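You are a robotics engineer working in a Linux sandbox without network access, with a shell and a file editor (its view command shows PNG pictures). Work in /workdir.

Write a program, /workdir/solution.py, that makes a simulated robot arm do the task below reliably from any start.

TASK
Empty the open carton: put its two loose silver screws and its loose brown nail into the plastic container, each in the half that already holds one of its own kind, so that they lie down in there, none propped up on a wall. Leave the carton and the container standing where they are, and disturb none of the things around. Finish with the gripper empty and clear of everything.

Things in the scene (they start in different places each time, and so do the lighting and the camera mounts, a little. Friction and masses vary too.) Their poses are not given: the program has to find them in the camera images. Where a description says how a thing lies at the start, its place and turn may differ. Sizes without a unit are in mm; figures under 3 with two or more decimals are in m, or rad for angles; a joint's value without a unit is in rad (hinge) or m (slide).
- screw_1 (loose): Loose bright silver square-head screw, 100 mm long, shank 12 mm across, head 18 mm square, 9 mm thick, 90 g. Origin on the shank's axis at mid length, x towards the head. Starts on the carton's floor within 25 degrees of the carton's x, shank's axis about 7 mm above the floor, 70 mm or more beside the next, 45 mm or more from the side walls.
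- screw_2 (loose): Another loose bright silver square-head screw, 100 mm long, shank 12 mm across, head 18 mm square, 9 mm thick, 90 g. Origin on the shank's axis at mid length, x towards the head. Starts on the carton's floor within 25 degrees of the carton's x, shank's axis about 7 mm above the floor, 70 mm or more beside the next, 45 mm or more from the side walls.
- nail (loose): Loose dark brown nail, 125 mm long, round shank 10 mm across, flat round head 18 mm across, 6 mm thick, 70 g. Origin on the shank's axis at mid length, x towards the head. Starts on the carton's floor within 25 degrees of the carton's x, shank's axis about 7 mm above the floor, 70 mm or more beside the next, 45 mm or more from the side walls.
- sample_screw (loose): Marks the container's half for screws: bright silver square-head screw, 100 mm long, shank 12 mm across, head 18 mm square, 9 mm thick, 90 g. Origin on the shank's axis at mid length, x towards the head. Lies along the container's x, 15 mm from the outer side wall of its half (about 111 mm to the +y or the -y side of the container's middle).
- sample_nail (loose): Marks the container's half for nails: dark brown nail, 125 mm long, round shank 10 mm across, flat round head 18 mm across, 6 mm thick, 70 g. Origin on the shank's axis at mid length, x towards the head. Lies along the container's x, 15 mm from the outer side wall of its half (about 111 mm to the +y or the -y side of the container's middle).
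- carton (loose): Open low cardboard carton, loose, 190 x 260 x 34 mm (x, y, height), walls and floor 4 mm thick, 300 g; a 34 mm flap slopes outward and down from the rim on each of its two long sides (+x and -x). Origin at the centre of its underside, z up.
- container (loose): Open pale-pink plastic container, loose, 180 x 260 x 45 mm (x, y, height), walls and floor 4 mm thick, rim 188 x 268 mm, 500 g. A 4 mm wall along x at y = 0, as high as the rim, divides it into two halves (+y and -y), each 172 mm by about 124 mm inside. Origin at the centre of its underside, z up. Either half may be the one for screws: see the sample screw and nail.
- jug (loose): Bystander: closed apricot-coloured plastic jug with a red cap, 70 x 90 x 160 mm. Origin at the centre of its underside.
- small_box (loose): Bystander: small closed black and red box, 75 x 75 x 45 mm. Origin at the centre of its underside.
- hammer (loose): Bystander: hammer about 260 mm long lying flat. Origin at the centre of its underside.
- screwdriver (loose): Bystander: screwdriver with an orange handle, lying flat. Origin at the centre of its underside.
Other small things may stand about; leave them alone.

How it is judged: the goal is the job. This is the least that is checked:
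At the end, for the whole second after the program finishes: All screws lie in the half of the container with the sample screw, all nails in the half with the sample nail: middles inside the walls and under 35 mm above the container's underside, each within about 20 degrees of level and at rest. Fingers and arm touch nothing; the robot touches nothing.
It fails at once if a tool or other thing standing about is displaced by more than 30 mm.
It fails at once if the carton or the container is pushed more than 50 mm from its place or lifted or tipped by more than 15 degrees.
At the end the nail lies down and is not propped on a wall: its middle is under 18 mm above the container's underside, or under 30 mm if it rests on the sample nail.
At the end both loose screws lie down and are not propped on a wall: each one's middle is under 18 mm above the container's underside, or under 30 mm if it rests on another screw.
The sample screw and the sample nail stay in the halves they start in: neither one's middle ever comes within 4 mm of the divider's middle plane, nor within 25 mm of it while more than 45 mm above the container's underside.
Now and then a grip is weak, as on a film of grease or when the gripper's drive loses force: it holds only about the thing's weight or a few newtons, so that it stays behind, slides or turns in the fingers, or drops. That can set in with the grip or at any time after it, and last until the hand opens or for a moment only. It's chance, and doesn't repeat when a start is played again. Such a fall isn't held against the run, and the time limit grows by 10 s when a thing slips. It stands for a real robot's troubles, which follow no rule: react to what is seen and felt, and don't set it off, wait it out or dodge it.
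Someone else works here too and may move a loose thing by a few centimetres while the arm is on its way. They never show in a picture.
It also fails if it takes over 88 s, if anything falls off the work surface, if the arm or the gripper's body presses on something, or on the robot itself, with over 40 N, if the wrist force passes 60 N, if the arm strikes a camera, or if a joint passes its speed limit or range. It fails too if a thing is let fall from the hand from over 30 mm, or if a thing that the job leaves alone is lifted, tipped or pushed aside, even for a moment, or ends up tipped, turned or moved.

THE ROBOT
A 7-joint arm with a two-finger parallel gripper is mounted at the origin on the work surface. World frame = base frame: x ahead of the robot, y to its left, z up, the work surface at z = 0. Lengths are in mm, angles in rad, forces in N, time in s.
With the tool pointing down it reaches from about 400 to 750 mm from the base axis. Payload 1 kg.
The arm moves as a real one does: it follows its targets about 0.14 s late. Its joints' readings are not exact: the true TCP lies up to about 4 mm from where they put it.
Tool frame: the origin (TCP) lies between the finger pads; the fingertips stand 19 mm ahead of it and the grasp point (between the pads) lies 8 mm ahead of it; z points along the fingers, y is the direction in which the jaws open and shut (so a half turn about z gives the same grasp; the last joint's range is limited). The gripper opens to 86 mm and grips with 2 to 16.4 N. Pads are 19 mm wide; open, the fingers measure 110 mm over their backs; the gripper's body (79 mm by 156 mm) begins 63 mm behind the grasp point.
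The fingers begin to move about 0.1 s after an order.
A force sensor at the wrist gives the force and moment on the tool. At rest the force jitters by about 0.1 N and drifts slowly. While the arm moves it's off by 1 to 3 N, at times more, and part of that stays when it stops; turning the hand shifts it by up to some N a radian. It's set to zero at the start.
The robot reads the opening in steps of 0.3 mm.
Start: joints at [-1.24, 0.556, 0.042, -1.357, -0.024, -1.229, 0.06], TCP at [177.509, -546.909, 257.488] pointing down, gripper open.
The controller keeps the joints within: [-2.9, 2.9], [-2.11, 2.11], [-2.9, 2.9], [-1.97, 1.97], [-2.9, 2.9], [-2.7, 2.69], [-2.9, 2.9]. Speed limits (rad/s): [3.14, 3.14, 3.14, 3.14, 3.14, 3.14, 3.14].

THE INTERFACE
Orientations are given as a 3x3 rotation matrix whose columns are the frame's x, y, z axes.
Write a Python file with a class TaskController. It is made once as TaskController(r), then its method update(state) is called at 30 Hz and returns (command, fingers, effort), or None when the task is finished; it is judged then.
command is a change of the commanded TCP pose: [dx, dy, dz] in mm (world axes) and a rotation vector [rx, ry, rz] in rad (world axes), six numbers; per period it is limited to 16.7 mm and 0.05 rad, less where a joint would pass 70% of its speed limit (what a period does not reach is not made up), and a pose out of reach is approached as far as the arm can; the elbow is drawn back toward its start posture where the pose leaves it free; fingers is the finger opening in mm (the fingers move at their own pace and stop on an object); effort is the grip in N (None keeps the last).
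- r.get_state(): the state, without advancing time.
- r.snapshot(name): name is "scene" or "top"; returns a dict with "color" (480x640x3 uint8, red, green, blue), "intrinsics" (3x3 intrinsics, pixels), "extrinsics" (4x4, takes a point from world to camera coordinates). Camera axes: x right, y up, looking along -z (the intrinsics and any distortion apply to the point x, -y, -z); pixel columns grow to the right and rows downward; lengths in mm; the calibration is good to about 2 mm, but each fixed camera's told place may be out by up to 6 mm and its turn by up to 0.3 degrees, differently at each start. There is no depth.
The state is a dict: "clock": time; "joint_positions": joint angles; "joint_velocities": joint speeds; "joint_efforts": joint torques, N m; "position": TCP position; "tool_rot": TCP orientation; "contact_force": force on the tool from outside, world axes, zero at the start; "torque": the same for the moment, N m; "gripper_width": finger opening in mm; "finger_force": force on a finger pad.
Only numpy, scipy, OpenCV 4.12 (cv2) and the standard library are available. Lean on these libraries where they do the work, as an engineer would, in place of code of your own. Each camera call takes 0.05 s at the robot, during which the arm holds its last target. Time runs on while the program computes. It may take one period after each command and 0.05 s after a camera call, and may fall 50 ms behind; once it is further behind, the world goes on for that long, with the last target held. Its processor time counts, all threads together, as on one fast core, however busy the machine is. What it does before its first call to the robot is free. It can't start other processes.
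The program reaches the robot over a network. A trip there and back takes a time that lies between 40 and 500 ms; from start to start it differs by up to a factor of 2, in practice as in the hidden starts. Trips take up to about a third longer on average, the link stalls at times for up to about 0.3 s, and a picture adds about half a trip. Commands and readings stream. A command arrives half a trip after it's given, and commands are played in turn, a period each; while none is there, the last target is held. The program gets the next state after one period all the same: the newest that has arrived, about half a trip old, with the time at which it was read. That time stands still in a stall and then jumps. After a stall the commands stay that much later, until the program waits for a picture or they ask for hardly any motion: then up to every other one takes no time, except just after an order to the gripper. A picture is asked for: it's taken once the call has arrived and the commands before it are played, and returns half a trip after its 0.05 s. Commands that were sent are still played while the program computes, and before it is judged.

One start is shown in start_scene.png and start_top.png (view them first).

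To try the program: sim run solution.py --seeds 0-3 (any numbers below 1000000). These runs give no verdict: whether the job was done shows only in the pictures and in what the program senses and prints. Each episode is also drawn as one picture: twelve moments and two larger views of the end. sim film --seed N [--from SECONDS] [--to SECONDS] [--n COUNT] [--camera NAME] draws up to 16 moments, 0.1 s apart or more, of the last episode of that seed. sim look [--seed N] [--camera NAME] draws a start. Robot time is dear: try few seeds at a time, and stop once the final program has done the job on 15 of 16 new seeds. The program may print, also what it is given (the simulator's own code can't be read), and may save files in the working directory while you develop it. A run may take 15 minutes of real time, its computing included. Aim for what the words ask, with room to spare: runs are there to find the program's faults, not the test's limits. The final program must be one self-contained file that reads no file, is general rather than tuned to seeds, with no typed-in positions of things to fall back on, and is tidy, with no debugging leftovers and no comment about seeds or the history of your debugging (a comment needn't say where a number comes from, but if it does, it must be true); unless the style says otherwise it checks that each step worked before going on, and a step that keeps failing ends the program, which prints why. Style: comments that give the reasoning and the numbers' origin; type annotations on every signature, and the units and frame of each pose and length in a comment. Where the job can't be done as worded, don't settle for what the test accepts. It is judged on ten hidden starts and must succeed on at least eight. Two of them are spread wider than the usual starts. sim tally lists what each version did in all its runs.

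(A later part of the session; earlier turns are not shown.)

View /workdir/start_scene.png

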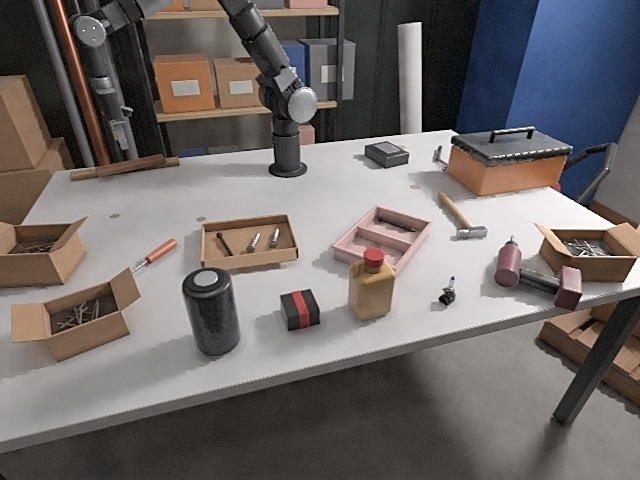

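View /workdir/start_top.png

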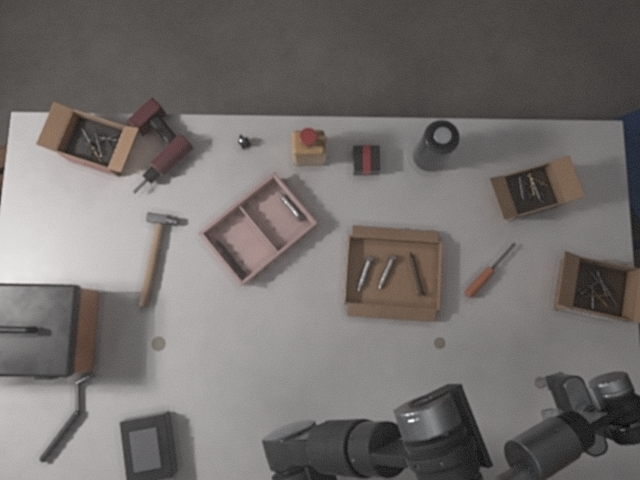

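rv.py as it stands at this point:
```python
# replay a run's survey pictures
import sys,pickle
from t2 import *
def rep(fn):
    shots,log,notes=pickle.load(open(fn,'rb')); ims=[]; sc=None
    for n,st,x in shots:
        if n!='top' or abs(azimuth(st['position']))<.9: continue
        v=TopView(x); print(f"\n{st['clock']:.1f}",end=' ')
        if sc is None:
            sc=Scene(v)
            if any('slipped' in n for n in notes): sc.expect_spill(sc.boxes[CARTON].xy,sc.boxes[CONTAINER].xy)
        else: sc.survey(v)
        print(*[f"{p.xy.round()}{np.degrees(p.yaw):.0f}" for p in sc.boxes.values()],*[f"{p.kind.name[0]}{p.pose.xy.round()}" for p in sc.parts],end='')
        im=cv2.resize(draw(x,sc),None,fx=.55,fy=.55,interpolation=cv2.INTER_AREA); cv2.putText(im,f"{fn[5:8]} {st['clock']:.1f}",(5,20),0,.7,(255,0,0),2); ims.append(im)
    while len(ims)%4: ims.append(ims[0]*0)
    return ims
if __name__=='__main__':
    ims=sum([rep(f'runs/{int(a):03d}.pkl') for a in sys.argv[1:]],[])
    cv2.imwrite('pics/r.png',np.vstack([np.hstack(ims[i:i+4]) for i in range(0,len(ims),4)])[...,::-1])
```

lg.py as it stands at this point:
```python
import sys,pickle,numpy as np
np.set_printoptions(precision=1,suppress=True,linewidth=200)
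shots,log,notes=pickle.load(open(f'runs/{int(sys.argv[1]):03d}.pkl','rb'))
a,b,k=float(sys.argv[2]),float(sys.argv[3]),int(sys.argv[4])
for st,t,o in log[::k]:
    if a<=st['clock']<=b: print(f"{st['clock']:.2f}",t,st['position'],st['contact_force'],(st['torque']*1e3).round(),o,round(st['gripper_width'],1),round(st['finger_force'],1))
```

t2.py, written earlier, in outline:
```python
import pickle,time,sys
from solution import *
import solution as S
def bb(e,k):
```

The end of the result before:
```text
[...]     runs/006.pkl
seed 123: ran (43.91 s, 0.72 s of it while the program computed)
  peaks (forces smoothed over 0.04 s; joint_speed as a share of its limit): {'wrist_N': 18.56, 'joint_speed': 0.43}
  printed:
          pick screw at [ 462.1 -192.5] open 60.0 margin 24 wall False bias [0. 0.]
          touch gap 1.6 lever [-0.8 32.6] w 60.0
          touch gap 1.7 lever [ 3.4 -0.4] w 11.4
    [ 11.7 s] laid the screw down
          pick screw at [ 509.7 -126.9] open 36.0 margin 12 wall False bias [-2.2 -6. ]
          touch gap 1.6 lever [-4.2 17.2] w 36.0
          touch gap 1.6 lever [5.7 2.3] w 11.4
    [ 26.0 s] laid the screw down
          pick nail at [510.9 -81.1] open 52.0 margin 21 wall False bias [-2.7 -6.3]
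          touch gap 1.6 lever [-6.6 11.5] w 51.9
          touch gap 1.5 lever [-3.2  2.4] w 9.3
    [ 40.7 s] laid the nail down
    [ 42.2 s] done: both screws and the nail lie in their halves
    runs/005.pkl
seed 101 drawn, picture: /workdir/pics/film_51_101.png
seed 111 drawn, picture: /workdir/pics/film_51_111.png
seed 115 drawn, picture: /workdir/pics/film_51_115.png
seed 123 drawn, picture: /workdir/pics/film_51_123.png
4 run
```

```bash
cd /workdir; cat > inj.py <<'E'

_Dev=TaskController
class TaskController(_Dev):
    n=0; armed=None; openfor=0
    def place(s,part,pick):
        s.n+=1
        if s.n in (1,3):
            u=np.random.default_rng().uniform(.08,.9); a=pick.xy; b=s.scene.boxes[CONTAINER].to_world([0,plan_lane(s.scene,part)])
            s.armed=(a,u*np.linalg.norm(b-a)); print('      INJECT drop at',round(u,2))
        return (yield from super().place(part,pick))
    def hack(s,o):
        if o is None: return o
        if s.armed and np.linalg.norm(s.arm.target[:2]-s.armed[0])>s.armed[1]: s.armed=None; s.openfor=6
        if s.openfor: s.openfor-=1; return (o[0],18.,o[2])
        return o
E
cat solution.py tail.py inj.py > devi.py; sim run devi.py --seeds 103,108,114,118
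```

```text
seed 103: ran (73.1 s, 1.21 s of it while the program computed)
  peaks (forces smoothed over 0.04 s; joint_speed as a share of its limit): {'wrist_N': 16.75, 'joint_speed': 0.43}
  printed:
          pick nail at [ 498.4 -187.4] open 58.0 margin 23 wall False bias [0. 0.]
          touch gap 1.7 lever [2.3 0.6] w 57.9
          INJECT drop at 0.4
    [  8.5 s] the nail slipped out
          pick nail at [644.4  91.2] open 58.0 margin 24 wall True bias [0. 0.]
          touch gap 2.3 lever [-7.3 35.6] w 57.9
    [ 19.3 s] the container was moved
          touch gap 2.5 lever [-15.    7.3] w 9.3
    [ 27.3 s] laid the nail down
          pick screw at [ 502.3 -255.7] open 51.0 margin 19 wall False bias [0. 0.]
          touch gap 1.9 lever [  4.6 -27.7] w 51.0
          INJECT drop at 0.18
    [ 39.0 s] the screw slipped out
          pick screw at [ 457.2 -109.9] open 45.0 margin 11 wall False bias [0. 0.]
          touch gap 1.4 lever [-6.  -5.7] w 45.0
          touch gap 1.9 lever [-2.6 10.6] w 11.4
    [ 53.8 s] laid the screw down
          pick screw at [ 518.4 -120.8] open 60.0 margin 24 wall True bias [-5.8 -6.3]
          touch gap 1.7 lever [-2.9 -0.9] w 60.0
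          touch gap 2.0 lever [ 3.9 16.6] w 11.4
    [ 69.5 s] laid the screw down
    [ 71.3 s] done: both screws and the nail lie in their halves
    runs/010.pkl
seed 108: ran (58.78 s, 1.02 s of it while the program computed)
  peaks (forces smoothed over 0.04 s; joint_speed as a share of its limit): {'wrist_N': 22.09, 'joint_speed': 0.36}
  printed:
          pick nail at [452.2 145.2] open 58.0 margin 24 wall False bias [0. 0.]
          touch gap 1.5 lever [ 3.3 21.7] w 57.9
          INJECT drop at 0.62
    [  8.3 s] the nail slipped out
          pick screw at [405.1 208.1] open 48.0 margin 17 wall False bias [0. 0.]
          touch gap 1.4 lever [-3.3  3.7] w 48.0
          touch gap 2.2 lever [-2.7 -3.6] w 11.4
    [ 22.2 s] laid the screw down
          pick screw at [491.9  84.2] open 45.0 margin 16 wall False bias [ 0.3 -0.4]
          touch gap 1.5 lever [ -5.9 -11.7] w 45.0
          INJECT drop at 0.84
    [ 32.6 s] the screw slipped out
    [ 34.3 s] no room for the fingers beside the nail; pulling it clear
          touch gap 13.3 lever [-7.2  8. ] w 0.6
          pick nail at [530.4  18.3] open 16.0 margin 3 wall False bias [ 0.3 -0.4]
          touch gap 1.8 lever [  4.2 -14.3] w 15.9
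          touch gap 1.9 lever [-7.3 -6.8] w 9.3
    [ 54.7 s] laid the nail down
    [ 57.1 s] done: both screws and the nail lie in their halves
    runs/009.pkl
seed 114: stopped at 88.00 s: out of time (88.0 s, 1.53 s of it while the program computed)
  peaks (forces smoothed over 0.04 s; joint_speed as a share of its limit): {'wrist_N': 27.97, 'joint_speed': 0.31}
  printed:
          pick nail at [ 453.  -127.2] open 55.0 margin 22 wall False bias [0. 0.]
          touch gap 1.5 lever [-6.1 20.4] w 54.9
          INJECT drop at 0.28
    [  7.8 s] the nail slipped out
          pick screw at [ 386.1 -240.7] open 54.0 margin 20 wall False bias [0. 0.]
          touch gap 1.4 lever [  0.4 -12.9] w 54.0
          touch gap 2.0 lever [-2.5 -0.1] w 11.4
    [ 21.4 s] laid the screw down
          pick screw at [ 425.6 -187.8] open 60.0 margin 24 wall False bias [1.7 6.4]
          touch gap 1.4 lever [-4.7 10.8] w 60.0
          INJECT drop at 0.55
    [ 31.4 s] the screw slipped out
    [ 33.2 s] no room for the fingers beside the screw; pulling it clear
          touch gap 14.9 lever [-5.  -0.7] w 0.6
    [ 42.7 s] no room for the fingers beside the nail; pulling it clear
          touch gap 19.6 lever [-7.6 -4.3] w 0.6
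    [ 51.8 s] no room for the fingers beside the screw; pulling it clear
          touch gap 15.2 lever [-2.2 -1.3] w 0.6
    [ 61.2 s] no room for the fingers beside the nail; pulling it clear
          touch gap 19.7 lever [-7.5 -4. ] w 0.6
    [ 70.3 s] no room for the fingers beside the nail; pulling it clear
          touch gap 12.3 lever [-9.8  4.5] w 0.6
          pick screw at [570.4 -97.4] open 24.0 margin 6 wall False bias [1.7 6.4]
          touch gap 1.9 lever [2.  8.8] w 24.0
    runs/012.pkl
seed 118: ran (79.54 s, 1.4 s of it while the program computed)
  peaks (forces smoothed over 0.04 s; joint_speed as a share of its limit): {'wrist_N': 31.21, 'joint_speed': 0.49}
  printed:
          pick screw at [511.9 -89.5] open 54.0 margin 21 wall False bias [0. 0.]
          touch gap 1.7 lever [-3.9 11.7] w 54.0
          INJECT drop at 0.44
    [  8.4 s] the screw slipped out
          pick screw at [482.4 -17.2] open 54.0 margin 20 wall False bias [0. 0.]
          touch gap 1.5 lever [-0.2 -3.7] w 54.0
    [ 15.6 s] the screw slipped out
          pick nail at [ 517.6 -154. ] open 49.0 margin 19 wall False bias [0. 0.]
          touch gap 1.7 lever [ -4.4 -10.2] w 48.9
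          INJECT drop at 0.5
    [ 25.1 s] the nail slipped out
          pick screw at [479.2 -12.6] open 48.0 margin 18 wall False bias [0. 0.]
          touch gap 1.4 lever [-4.6 -7.2] w 48.0
          touch gap 1.6 lever [  0.9 -12.3] w 11.4
    [ 37.6 s] laid the screw down
          pick nail at [639.3  29.7] open 40.0 margin 14 wall False bias [ 5.8 -4.5]
          touch gap 2.3 lever [-4.2 -9.2] w 39.9
          touch gap 2.1 lever [ 3.3 -2.5] w 9.3
    [ 52.7 s] laid the nail down
    [ 55.9 s] no room for the fingers beside the screw; pulling it clear
          touch gap 14.9 lever [ 3.9 -5.8] w 0.6
          pick screw at [430.5  48. ] open 18.0 margin 2 wall False bias [ 7.6 -3. ]
          touch gap 1.2 lever [-1.1 -8. ] w 18.0
          touch gap 1.8 lever [ 1.8 -7.9] w 11.7
    [ 76.0 s] laid the screw down
    [ 77.8 s] done: both screws and the nail lie in their halves
    runs/011.pkl
seed 103 drawn, picture: /workdir/pics/film_55_103.png
seed 108 drawn, picture: /workdir/pics/film_55_108.png
seed 114 drawn, picture: /workdir/pics/film_55_114.png
seed 118 drawn, picture: /workdir/pics/film_55_118.png
4 run
```

```bash
cd /workdir; python3 rv.py 10 9 12 11
```

View /workdir/pics/r.png

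```text

0.2 screw:0.67 screw:0.62 nail:0.34 [ 487. -186.]14 [568. 256.]152 s[ 466. -110.] s[ 496. -257.] n[ 493. -187.]
10.2 screw:0.67 screw:0.63 nail:0.22 nail:0.30 screw:0.63 screw:0.44 [ 487. -186.]14 [568. 256.]152 s[ 466. -110.] s[ 496. -257.] n[609.  93.]
21.3 screw:0.67 screw:0.63 nail:0.09 nail:0.29 screw:0.63 screw:0.26 [ 487. -186.]14 [567. 266.]153 s[ 466. -110.] s[ 496. -257.]
31.2 screw:0.67 screw:0.62 nail:0.53 [ 487. -185.]15 [571. 268.]153 s[ 466. -110.] s[ 496. -257.] n[594. 319.]
40.7 screw:0.62 screw:0.48 nail:0.53 [ 487. -186.]14 [571. 268.]153 s[ 463. -109.] s[ 530. -122.] n[593. 319.]
57.1 screw:0.56 screw:0.44 nail:0.55 [ 487. -186.]14 [573. 269.]153 s[544. 218.] s[ 530. -121.] n[596. 320.]
71.6 screw:0.56 screw:0.46 nail:0.52 [ 486. -185.]14 [576. 271.]153 s[547. 219.] s[571. 245.] n[598. 321.]
0.1 screw:0.66 screw:0.63 nail:0.48 [451. 148.]39 [ 557. -159.]38 s[498.  88.] s[410. 212.] n[458. 147.]
10.1 screw:0.67 screw:0.62 nail:0.42 [451. 148.]38 [ 557. -159.]38 s[497.  88.] s[410. 212.] n[501.   6.]
25.6 screw:0.66 screw:0.51 nail:0.41 [451. 148.]38 [ 560. -162.]38 s[497.  88.] s[ 599. -214.] n[501.   6.]
34.5 screw:0.54 screw:0.45 nail:0.41 [450. 148.]38 [ 560. -162.]38 s[ 577. -189.] s[ 598. -214.] n[501.   6.]
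43.7 screw:0.48 screw:0.44 nail:0.39 [451. 148.]39 [ 561. -165.]38 s[ 578. -192.] s[ 599. -217.] n[504.   4.]
57.2 screw:0.49 screw:0.47 nail:0.52 [451. 148.]39 [ 563. -168.]37 s[ 580. -195.] s[ 601. -219.] n[ 528. -123.]
0.1 screw:0.66 screw:0.66 nail:0.32 [ 425. -187.]157 [603.  81.]165 s[ 432. -190.] s[ 379. -240.] n[ 458. -129.]
9.7 screw:0.67 screw:0.66 nail:0.40 [ 425. -187.]157 [603.  81.]165 s[ 432. -190.] s[ 380. -240.] n[535. -47.]
24.3 screw:0.67 screw:0.55 nail:0.43 [ 425. -187.]157 [603.  81.]165 s[ 432. -190.] s[585.   6.] n[535. -47.]
33.4 screw:0.53 screw:0.00 nail:0.47 screw:0.44 [ 424. -188.]157 [604.  83.]165 s[586.   7.] n[538. -46.] s[557. -94.]
42.9 screw:0.53 screw:0.00 nail:0.47 screw:0.11 nail:0.47 screw:0.53 screw:0.11 [ 425. -187.]157 [604.  83.]165 s[586.   6.] n[536. -46.]
52.0 screw:0.52 screw:0.00 nail:0.46 screw:0.48 [ 425. -187.]157 [604.  83.]165 s[586.   7.] n[538. -46.] s[555. -92.]
61.4 screw:0.52 screw:0.00 nail:0.46 screw:0.14 nail:0.46 screw:0.52 screw:0.14 [ 424. -187.]157 [604.  83.]165 s[586.   7.] n[536. -46.]
70.5 screw:0.52 screw:0.00 nail:0.47 screw:0.52 [ 424. -187.]157 [604.  83.]165 s[586.   6.] n[537. -46.] s[558. -93.]
79.9 screw:0.52 screw:0.00 nail:0.40 screw:0.35 [ 417. -201.]154 [604.  84.]165 s[586.   8.] n[536. -43.] s[552. -96.]
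0.1 screw:0.60 screw:0.56 nail:0.39 [493. -86.]15 [522. 183.]88 s[518. -90.] s[476. -20.] n[ 518. -153.]
9.8 screw:0.55 screw:0.24 nail:0.40 screw:0.20 nail:0.40 screw:0.55 screw:0.20 [493. -86.]15 [522. 183.]88 s[476. -19.] n[ 518. -153.]
17.5 screw:0.59 screw:0.23 nail:0.39 screw:0.25 nail:0.39 screw:0.59 screw:0.25 [493. -86.]15 [522. 184.]88 s[472. -15.] n[ 523. -154.]
26.9 screw:0.58 screw:0.00 nail:0.37 screw:0.19 nail:0.37 screw:0.58 screw:0.19 [494. -86.]15 [522. 184.]88 s[473. -15.] n[638.  24.]
40.6 screw:0.42 screw:0.00 nail:0.35 screw:0.36 [493. -86.]15 [525. 183.]88 s[447. 196.] n[638.  24.] s[450.  84.]
56.0 screw:0.40 screw:0.00 nail:0.51 screw:0.31 [493. -86.]15 [528. 183.]88 s[450. 195.] n[574. 183.] s[446.  84.]
64.6 screw:0.39 screw:0.00 nail:0.52 screw:0.40 [494. -93.]14 [528. 183.]88 s[450. 194.] n[574. 182.] s[430.  48.]
78.0 screw:0.39 screw:0.37 nail:0.55 [494. -93.]14 [531. 183.]88 s[492. 194.] s[453. 194.] n[577. 181.]
```

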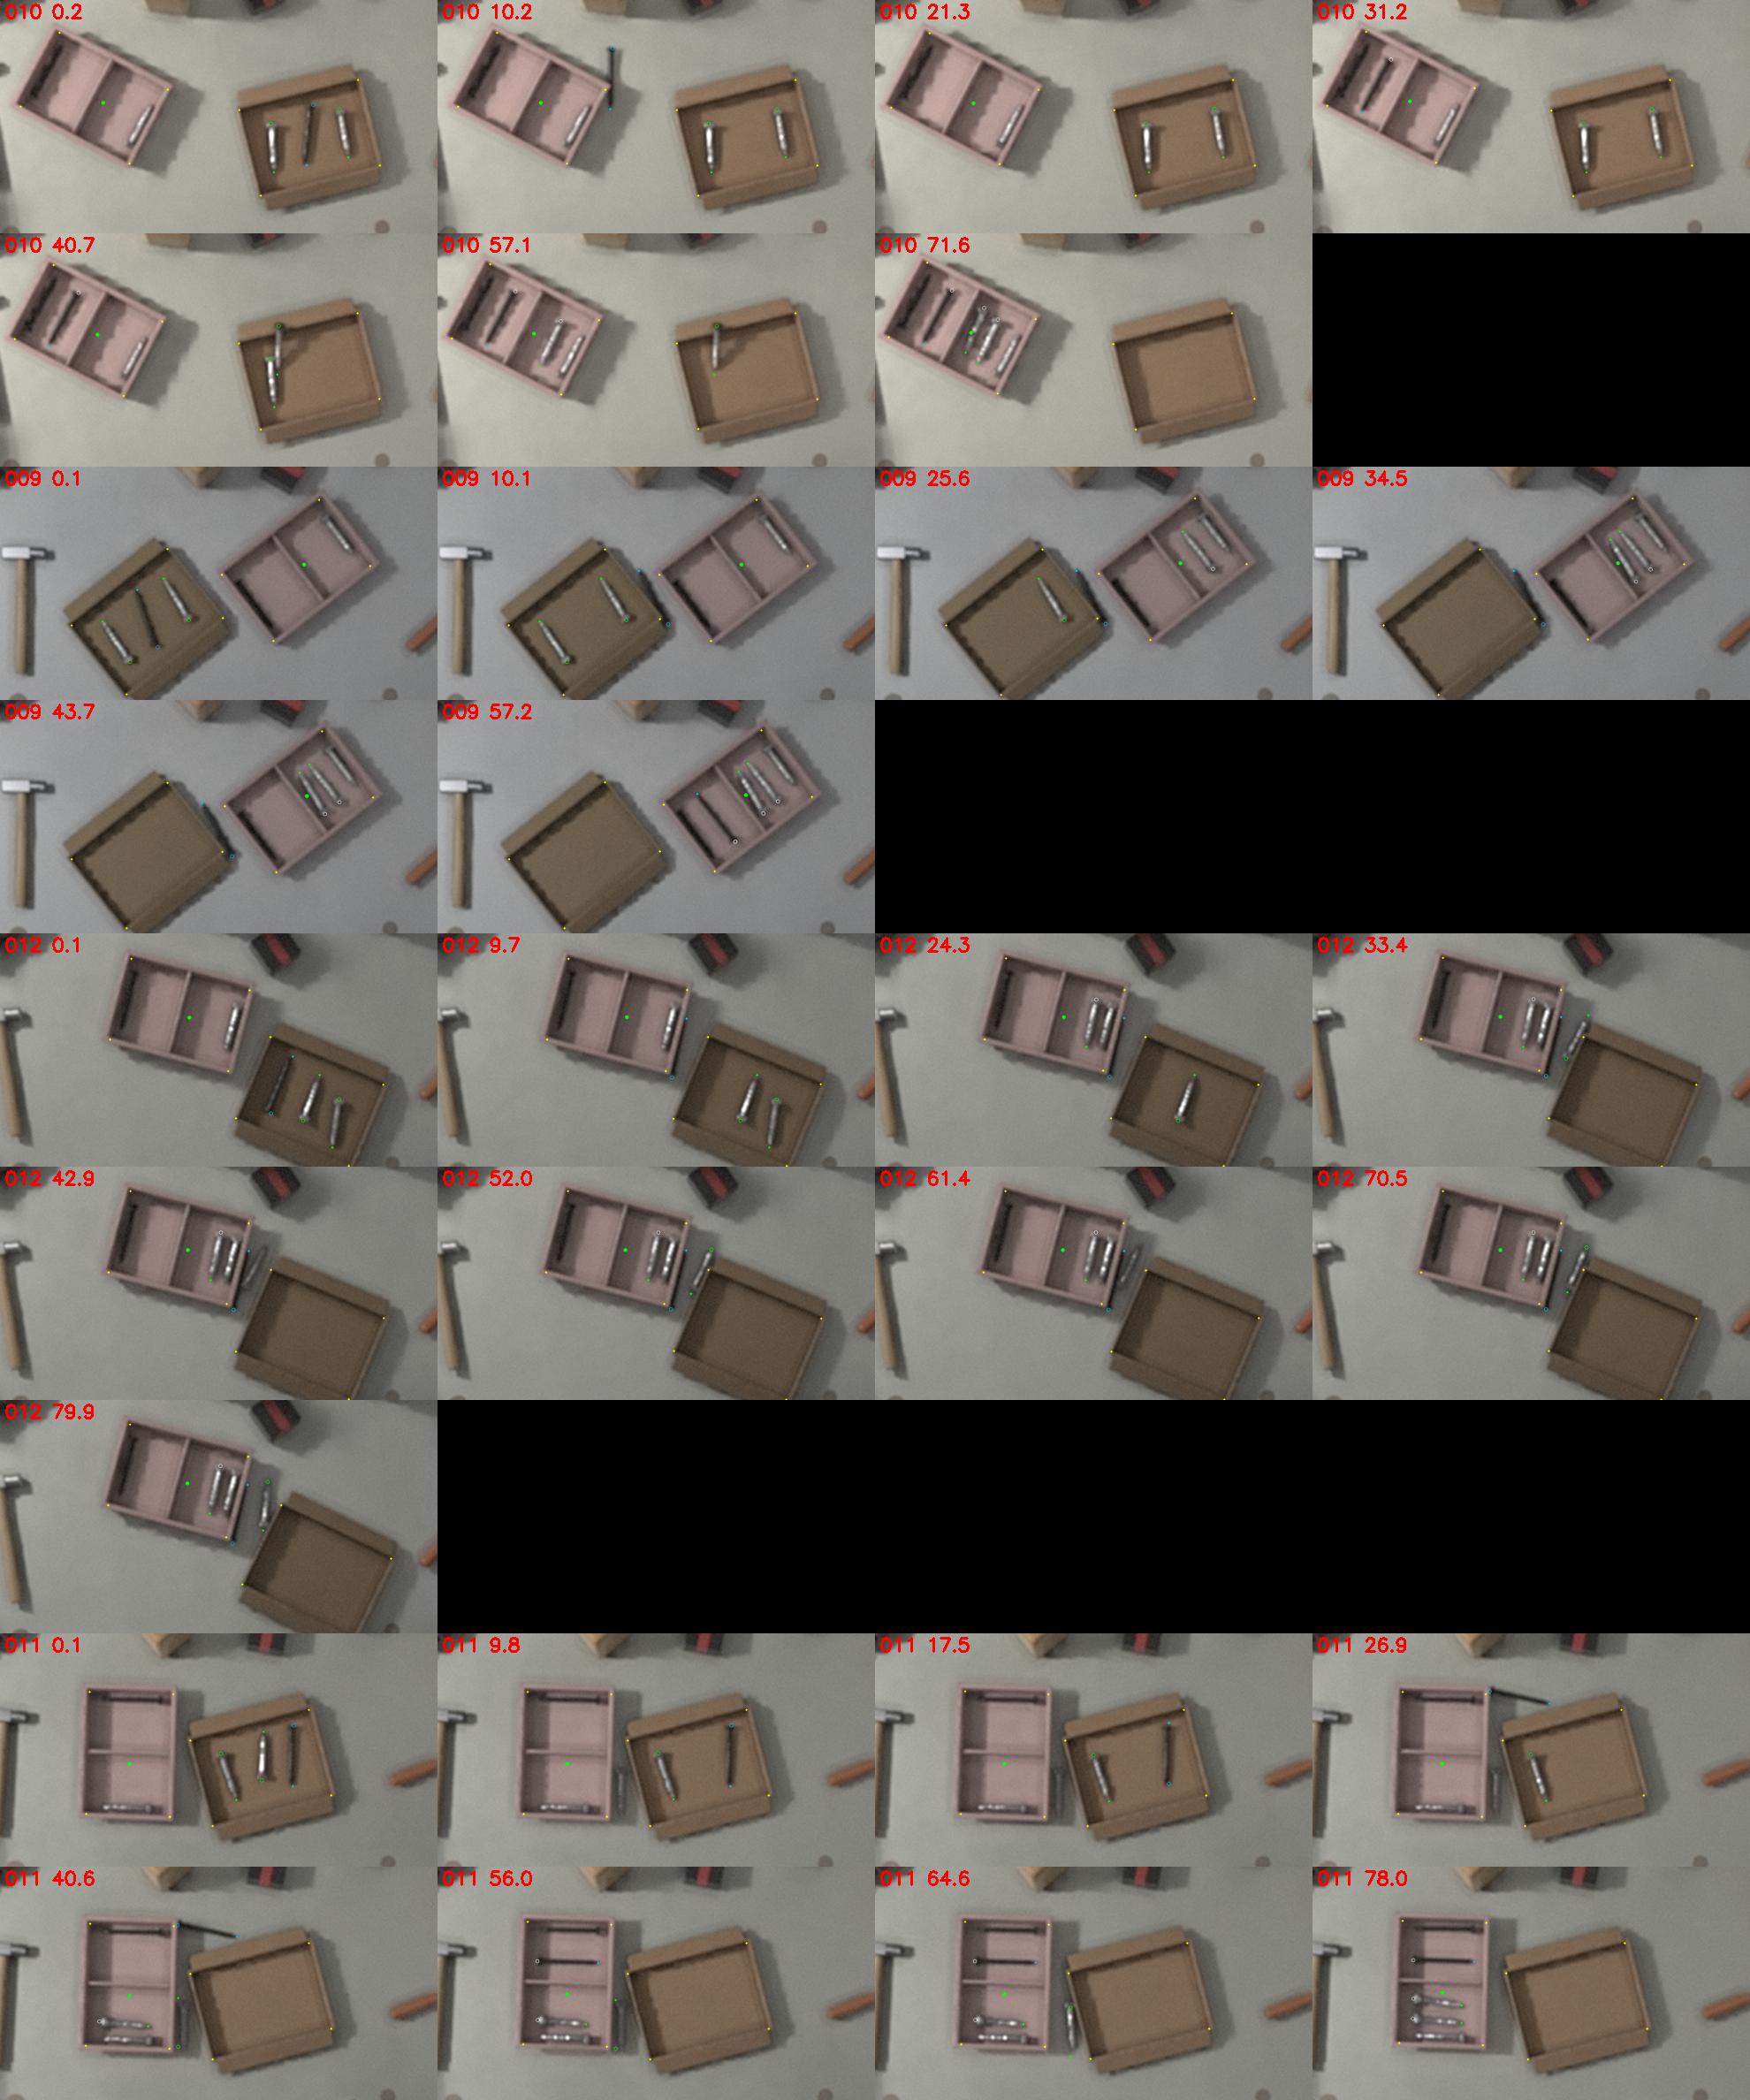

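```bash
cd /workdir; python3 lg.py 9 21.0 22.9 1; python3 lg.py 9 38.5 42 3; cat > t11.py <<'E'
from t2 import *
S.best_bar=ob
for f in range(13):
    shots=[(st,x) for n,st,x in pickle.load(open(f'runs/{f:03d}.pkl','rb'))[0] if n=='top' and abs(azimuth(st['position']))>.9]
    sc=Scene(TopView(shots[0][1])); sc.expect_spill(sc.boxes[CARTON].xy,sc.boxes[CONTAINER].xy); out=[]
    for st,x in shots[1:]:
        cap={}; od=Scene.detect
        sc.detect=lambda view,**L:(cap.update(L),od(view,**L))[1]; sc.survey(TopView(x))
        e=cap['odd'].copy()
        for p in sc.parts: e*=1-p.footprint(16 if p.kind is NAIL else 4)
        k=S.MIN_BAR[SCREW]; S.MIN_BAR[SCREW]=.05; p,q=ob(e,SCREW); S.MIN_BAR[SCREW]=k; out.append(f"{len(sc.parts)}:{q:.2f}@{p.xy.round()}")
    print(f,*out)
E
python3 t11.py
```

```text
21.01 [ 594.6 -216.9   26.5] [ 594.7 -216.9   33.5] [-0.9 -1.6  0. ] [-11.  22. -14.] 0.0 11.4 16.4
21.05 [ 594.6 -216.9   26.5] [ 594.7 -217.    32.4] [-0.6 -1.6 -0.1] [-19.  20.   8.] 0.0 11.4 16.4
21.07 [ 594.6 -216.9   26.5] [ 594.8 -217.    31.6] [-0.8 -1.6  0.2] [-24.  16.  -0.] 0.0 11.4 16.4
21.11 [ 594.6 -216.9   26.5] [ 594.7 -216.9   30.6] [-0.5 -1.9  0.5] [-21.  11.  -2.] 0.0 11.4 16.4
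21.14 [ 594.6 -216.9   26.1] [ 594.6 -216.9   29.6] [-1.1 -1.5  0.1] [ -8.   8. -10.] 0.0 11.4 16.4
21.18 [ 594.6 -216.9   25.6] [ 594.5 -216.8   28.4] [-1.6 -1.8 -0.1] [-14.  30.  -5.] 0.0 11.4 16.4
21.21 [ 594.6 -216.9   25.1] [ 594.5 -216.9   27.8] [-1.5 -1.8 -0.1] [-29.  15.  -1.] 0.0 11.4 16.4
21.25 [ 594.6 -216.9   24.7] [ 594.4 -216.8   27. ] [-1.5 -1.6 -0.3] [-23.  22. -14.] 0.0 11.4 16.4
21.28 [ 594.6 -216.9   24.2] [ 594.3 -216.7   26.6] [-1.7 -1.3 -0.1] [-2. 48. -6.] 0.0 11.4 16.4
21.32 [ 594.6 -216.9   23.7] [ 594.4 -216.8   26.4] [-1.5 -1.5  0. ] [ 4. 34. -8.] 0.0 11.4 16.4
21.34 [ 594.6 -216.9   23.3] [ 594.5 -216.9   26.4] [-1.6 -1.5  0.4] [-7. 29. -1.] 0.0 11.4 16.4
21.38 [ 594.6 -216.9   22.8] [ 594.8 -217.    26.3] [-1.2 -1.5  0.5] [-25.  10. -12.] 0.0 11.4 16.4
21.42 [ 594.6 -216.9   22.4] [ 594.9 -217.1   25.9] [-1.  -1.9  0.4] [-25.  14.  -9.] 0.0 11.4 16.4
21.44 [ 594.6 -216.9   22.1] [ 594.9 -217.    25.6] [-1.4 -1.9  0.1] [-10.  17. -11.] 0.0 11.4 16.4
21.48 [ 594.6 -216.9   21.7] [ 594.9 -217.    25.2] [-1.8 -1.   3.7] [ 89.  92. -10.] 0.0 11.4 18.9
21.51 [ 594.6 -216.9   21.7] [ 594.9 -217.1   25.2] [-1.2 -1.4  2.4] [ 88. 141.  -7.] 0.0 11.4 18.3
21.55 [ 594.6 -216.9   26.2] [ 594.9 -217.1   25.2] [-2.2 -0.6  5.4] [150. 262.  -6.] 0.0 11.4 20.0
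21.58 [ 594.6 -216.9   26.2] [ 594.9 -217.1   25.1] [-2.8 -0.2  7. ] [216. 327.  -4.] 0.0 11.4 21.0
21.62 [ 594.6 -216.9   26.2] [ 595.  -217.    25.1] [-3.3  0.2  8.4] [265. 400. -15.] 0.0 11.4 21.9
21.65 [ 594.6 -216.9   26.2] [ 595.  -217.1   25.1] [-3.4  0.3 10. ] [318. 467. -11.] 0.0 11.4 22.8
21.68 [ 594.6 -216.9   26.2] [ 595.  -217.1   25.1] [-3.8  0.5 10.3] [327. 463. -18.] 0.0 11.4 22.9
21.72 [ 594.6 -216.9   26.2] [ 595.2 -217.2   25.1] [-3.2 -0.3  9.8] [250. 390.  -7.] 0.0 11.4 22.4
21.75 [ 594.6 -216.9   26.2] [ 595.3 -217.3   25.1] [-3.2 -0.   9.8] [268. 355.  -1.] 21.0 11.4 22.4
21.78 [ 594.6 -216.9   26.2] [ 595.3 -217.3   25.1] [-2.9  0.   9.5] [279. 312.   6.] 21.0 11.4 22.2
21.82 [ 594.6 -216.9   26.2] [ 595.3 -217.3   25.1] [-3.  -0.2  9.1] [231. 300.  -5.] 21.0 11.4 22.1
21.85 [ 594.6 -216.9   26.2] [ 595.3 -217.3   25.1] [-2.7 -0.3  9.1] [211. 264. -11.] 21.0 11.4 21.8
21.88 [ 594.6 -216.9   26.2] [ 595.3 -217.3   25.1] [-2.8 -0.3  8.9] [213. 240.  -8.] 21.0 11.4 21.7
21.91 [ 594.6 -216.9   26.2] [ 595.3 -217.3   25.1] [-2.8 -0.8  8.8] [131. 253. -13.] 21.0 11.4 21.6
21.94 [ 594.6 -216.9   26.2] [ 595.2 -217.    25.1] [-3.   0.2 10.5] [343. 298.  -7.] 21.0 12.0 4.9
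21.98 [ 594.6 -216.9   26.2] [ 594.5 -216.1   25.2] [-4.4  1.5 11. ] [469. 456. -18.] 21.0 16.2 5.0
22.02 [ 594.6 -216.9   26.2] [ 594.9 -216.    25.2] [-3.7  0.  11. ] [241. 420. -10.] 21.0 18.6 4.8
22.04 [ 594.6 -216.9   26.2] [ 595.4 -216.    25.2] [-2.8  0.3 10.3] [229. 307. -12.] 21.0 19.5 4.8
22.08 [ 594.6 -216.9   26.2] [ 595.6 -216.2   25.1] [-2.   0.7  9.5] [390. 111.  20.] 21.0 20.4 4.4
22.12 [ 594.6 -216.9   26.2] [ 595.6 -216.2   25.2] [-2.2  0.8  9.5] [388. 126.  24.] 21.0 20.7 4.5
22.15 [ 594.6 -216.9   26.2] [ 595.5 -216.2   25.2] [-2.7  0.4  9.8] [238. 190.   4.] 21.0 20.7 4.4
22.18 [ 594.6 -216.9   26.2] [ 595.5 -216.2   25.2] [-2.7  0.3  9.6] [213. 214. -12.] 21.0 21.0 4.4
22.22 [ 594.6 -216.9   26.2] [ 595.5 -216.2   25.2] [-2.6  0.6  9.9] [321. 199.   7.] 21.0 21.0 4.6
22.24 [ 594.6 -216.9   27.4] [ 595.5 -216.2   25.2] [-2.4  0.8  9.5] [394. 170.   3.] 21.0 21.0 4.5
22.27 [ 594.6 -216.9   29.8] [ 595.5 -216.1   25.2] [-2.6  0.8  9.5] [361. 199.  11.] 21.0 21.0 4.6
22.31 [ 594.6 -216.9   33.5] [ 595.5 -216.1   25.1] [-2.6  0.4  9.6] [288. 214.   3.] 21.0 21.0 4.5
22.35 [ 594.6 -216.9   38.4] [ 595.5 -216.1   25.2] [-2.5  0.5  9.6] [327. 202.  13.] 21.0 21.0 4.5
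22.38 [ 594.6 -216.9   44.5] [ 595.5 -216.1   25.2] [-2.3  0.8  9.6] [365. 187.   3.] 21.0 21.0 4.6
22.42 [ 594.6 -216.9   51.8] [ 595.5 -216.1   25.1] [-2.6  0.8  9.4] [354. 195.  12.] 21.0 21.0 4.5
22.45 [ 594.6 -216.9   60.3] [ 595.5 -216.1   25.2] [-1.8  0.1  8.2] [218.  92.  15.] 21.0 21.0 3.9
22.48 [ 594.6 -216.9   70.1] [ 595.5 -216.1   25.2] [-1.  -0.9  4.3] [ 41. -62.   4.] 21.0 21.0 2.1
22.51 [ 594.6 -216.9   81.1] [ 594.8 -215.9   25.4] [ 0.4 -1.4 -0.3] [ -82. -175.    1.] 21.0 21.0 0.5
22.54 [ 594.6 -216.9   90.8] [ 592.4 -215.3   26.5] [-0.2 -1.  -1.1] [-35.  -7.   5.] 21.0 21.0 0.1
22.57 [ 594.6 -216.9   99.4] [ 590.1 -215.    29.5] [-2.8 -0.6 -1.7] [ 20. 106. -10.] 21.0 21.0 0.0
22.62 [ 594.6 -216.9  106.7] [ 589.7 -215.4   36.7] [-2.  -1.1 -0.5] [-21.  25.  -9.] 21.0 21.0 0.0
22.65 [ 594.6 -216.9  112.8] [ 589.7 -215.7   44.4] [-1.4 -1.7 -0.2] [-25.  -3.  -6.] 21.0 21.0 0.0
22.68 [ 594.6 -216.9  117.7] [ 589.4 -215.8   53.1] [-1.8 -0.   0.4] [-19.  62. -10.] 21.0 21.0 0.0
22.71 [ 594.6 -216.9  121.3] [ 589.5 -215.9   60. ] [-1.1 -0.4  1. ] [-6. 43. -3.] 21.0 21.0 0.0
22.74 [ 594.6 -216.9  123.8] [ 590.1 -216.1   69.6] [-1.4 -0.6  1.1] [-17.   7. -12.] 21.0 21.0 0.0
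22.77 [ 594.6 -216.9  125. ] [ 590.7 -216.5   79.4] [-1.7 -2.   2.3] [ -8.  19. -13.] 21.0 21.0 0.0
22.81 [ 594.8 -215.6  125. ] [ 591.4 -216.9   88.6] [-1.8 -1.4  1.8] [-22.  16.  -6.] 21.0 21.0 0.0
22.85 [ 595.2 -213.1  125. ] [ 592.2 -217.4   98.8] [-1.3 -2.3  1. ] [-19.   7.   3.] 21.0 21.0 0.0
22.88 [ 595.7 -209.4  125. ] [ 592.3 -217.5  103.9] [-1.3 -1.6  1.8] [-18.   6.  -3.] 21.0 21.0 0.0
38.50 [503.1   2.3  44.5] [503.1   2.3  51.5] [-1.6 -1.5  0.6] [-2. 30. -8.] 0.0 0.6 0.0
38.60 [503.1   2.3  41.9] [503.2   2.3  48.9] [-1.  -1.9  0.4] [-21.  24.  -4.] 0.0 0.6 0.0
38.69 [503.1   2.3  39.1] [503.1   2.3  46.1] [-1.6 -1.2  1.1] [ -7.  31. -13.] 0.0 0.6 0.0
38.79 [503.1   2.3  36.3] [503.1   2.3  43.3] [-1.4 -1.8  0.6] [-11.  19.  -7.] 0.0 0.6 0.0
38.90 [503.1   2.3  33.3] [503.2   2.3  40.3] [-0.9 -1.3  0.9] [-8.  5. -1.] 0.0 0.6 0.0
38.99 [503.1   2.3  30.6] [503.1   2.3  37.6] [-1.4 -1.1  0.9] [ -7.  26. -11.] 0.0 0.6 0.0
39.10 [503.1   2.3  27.5] [503.2   2.3  34.5] [-1.6 -2.1  0.6] [-22.  35.  -9.] 0.0 0.6 0.0
39.20 [503.1   2.3  33.3] [503.2   2.3  32.3] [-2.3 -1.1  7.7] [ 92. 334.  -1.] 0.0 0.6 3.5
39.30 [503.1   2.3  33.3] [503.4   1.9  31.8] [-4.8 -0.2 20.2] [317. 873.  13.] 0.0 0.6 9.8
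39.40 [503.1   2.3  33.3] [503.5   1.8  31.7] [-4.9 -0.2 21.2] [319. 842.   8.] 0.0 0.6 10.2
39.50 [503.1   2.3  33.3] [503.5   1.8  31.8] [-2.9 -0.9 16.8] [182. 505.   5.] 0.0 0.6 8.1
39.60 [503.1   2.3  33.3] [503.4   1.8  31.9] [-2.6 -1.2 16.3] [144. 416.   5.] 0.0 0.6 7.8
39.70 [503.1   2.3  33.1] [503.4   1.8  31.9] [-2.6 -1.  16.1] [141. 393.   3.] 0.0 0.6 7.7
39.80 [503.1   2.3  32.6] [503.4   1.8  31.9] [-2.6 -1.  16.1] [136. 389.  12.] 0.0 0.6 7.7
39.90 [503.1   2.3  32. ] [503.4   1.8  31.9] [-2.5 -1.1 16.2] [138. 388.   5.] 0.0 0.6 7.7
40.00 [503.1   2.3  31.5] [503.5   1.8  31.9] [-2.6 -1.2 16.2] [144. 384.  10.] 0.0 0.6 7.7
40.10 [504.3   0.1  30.9] [503.4   1.8  31.9] [-2.6 -1.1 16.1] [148. 390.  -5.] 0.0 0.6 7.7
40.19 [505.5  -2.2  30.4] [503.4   1.8  31.9] [-2.7 -0.8 16.2] [136. 388.  -6.] 0.0 0.6 7.7
40.30 [506.7  -4.4  29.9] [503.6   1.4  31.9] [-2.6  0.5 17.1] [467. 382.  14.] 0.0 0.6 8.1
40.40 [508.   -6.6  29.5] [504.5  -0.4  32. ] [-2.4  0.3 16.9] [399. 352. -13.] 0.0 0.6 8.1
40.50 [509.2  -8.9  29.3] [506.   -3.3  32.2] [-2.2 -0.8 15.4] [190. 303.   3.] 0.0 0.6 7.3
40.60 [510.4 -11.1  29.3] [507.8  -6.5  31.9] [-2.2 -3.4  6.7] [-120.  190.   20.] 0.0 0.6 1.7
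40.70 [511.6 -13.3  29.3] [508.5  -8.   30.2] [-0.8 -1.1  8.1] [-25. -57.   2.] 0.0 0.6 3.3
40.80 [512.9 -15.6  29.3] [509.4 -10.4  29.5] [-0.3 -1.7  3.4] [ -73. -102.  -17.] 0.0 0.6 0.8
40.90 [514.1 -17.8  29.3] [506.9 -11.7  27.4] [-2.2 -1.3  0.7] [-10.  90. -12.] 0.0 0.6 0.0
41.00 [515.3 -20.   29.3] [510.4 -14.1  28.1] [-1.3 -1.6  1.3] [-5. 12. -9.] 0.0 0.6 0.0
41.10 [516.5 -22.3  29.3] [512.4 -16.7  28.6] [-1.6 -1.7  0.7] [-15.  22.  -9.] 0.0 0.6 0.0
41.19 [516.5 -22.3  36.4] [513.6 -18.4  28.8] [-2.  0.  1.] [227. 131.  -2.] 0.0 0.6 0.7
41.30 [516.5 -22.3  54.1] [514.8 -19.5  28.8] [-2.2 -0.2  0.4] [230. 116.  11.] 0.0 0.6 0.7
41.39 [516.5 -22.3  82.5] [514.6 -21.6  30. ] [-1.3 -1.9 -0.2] [45. 16.  4.] 0.0 0.6 0.2
41.50 [516.5 -22.3 107.3] [512.7 -21.5  42.1] [-2.5 -1.4 -0.7] [-19.  56.  -2.] 0.0 0.6 0.0
41.60 [516.5 -22.3 121.5] [514.8 -20.8  66.2] [-1.3 -2.2  1. ] [-3. 12. -2.] 0.0 0.6 0.0
41.70 [516.3 -23.5 125. ] [516.7 -21.5  93.3] [-0.5 -2.1  1.7] [-9.  2. -5.] 0.0 0.6 0.0
41.80 [514.4 -34.7 125. ] [517.2 -22.3 112.2] [-1.5 -2.1  1.5] [-18.  36. -12.] 0.0 0.6 0.0
41.90 [510.  -56.9 125. ] [516.9 -22.8 120.8] [-0.6 -1.2  1.8] [ 1.  0. -7.] 0.0 0.6 0.0
41.99 [501.4 -89.6 125. ] [515.6 -25.5 122.5] [-0.9  0.5  0.4] [91. 44. -3.] 0.0 0.6 0.0
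0 3:0.00@[ 200. -600.] 3:0.00@[ 200. -600.] 3:0.00@[ 800. -312.] 3:0.00@[ 200. -600.]
1 3:0.02@[596.  72.] 3:0.00@[ 200. -600.] 3:0.01@[596.  72.]
2 3:0.01@[ 464. -300.] 3:0.01@[ 464. -300.] 3:0.02@[512.   4.]
3 3:0.01@[ 668. -284.] 3:0.01@[700.  48.] 3:0.01@[536.  36.]
4 3:0.04@[696. 212.] 3:0.03@[696. 208.] 3:0.05@[428. 280.] 3:0.05@[428. 280.]
5 3:0.01@[468.  88.] 3:0.01@[504. 120.] 3:0.00@[ 200. -600.]
6 3:0.22@[ 228. -292.] 3:0.36@[ 220. -252.] 3:0.02@[392.  64.]
7 3:0.02@[ 524. -424.] 3:0.02@[ 524. -424.] 3:0.02@[ 524. -424.]
8 3:0.29@[ 228. -280.] 3:0.24@[ 216. -288.] 3:0.29@[ 228. -280.] 3:0.06@[568. 320.]
9 3:0.03@[376.  32.] 3:0.02@[ 708. -260.] 3:0.03@[376.  28.] 3:0.04@[380.  28.] 3:0.04@[376.  28.]
10 3:0.04@[600.  64.] 2:0.04@[572.  52.] 3:0.08@[492.  88.] 3:0.08@[492.  88.] 3:0.05@[428. 128.] 3:0.06@[428. 132.]
11 2:0.20@[464.  84.] 2:0.25@[460.  84.] 2:0.19@[464.  84.] 3:0.08@[612.  20.] 3:0.05@[420.  64.] 3:0.07@[456.  36.] 3:0.05@[392. 204.]
12 3:0.05@[496. -64.] 3:0.07@[496. -64.] 3:0.03@[484. -60.] 2:0.14@[568. -88.] 3:0.03@[484. -60.] 2:0.14@[572. -88.] 3:0.03@[476. -56.] 3:0.15@[ 564. -124.]
```

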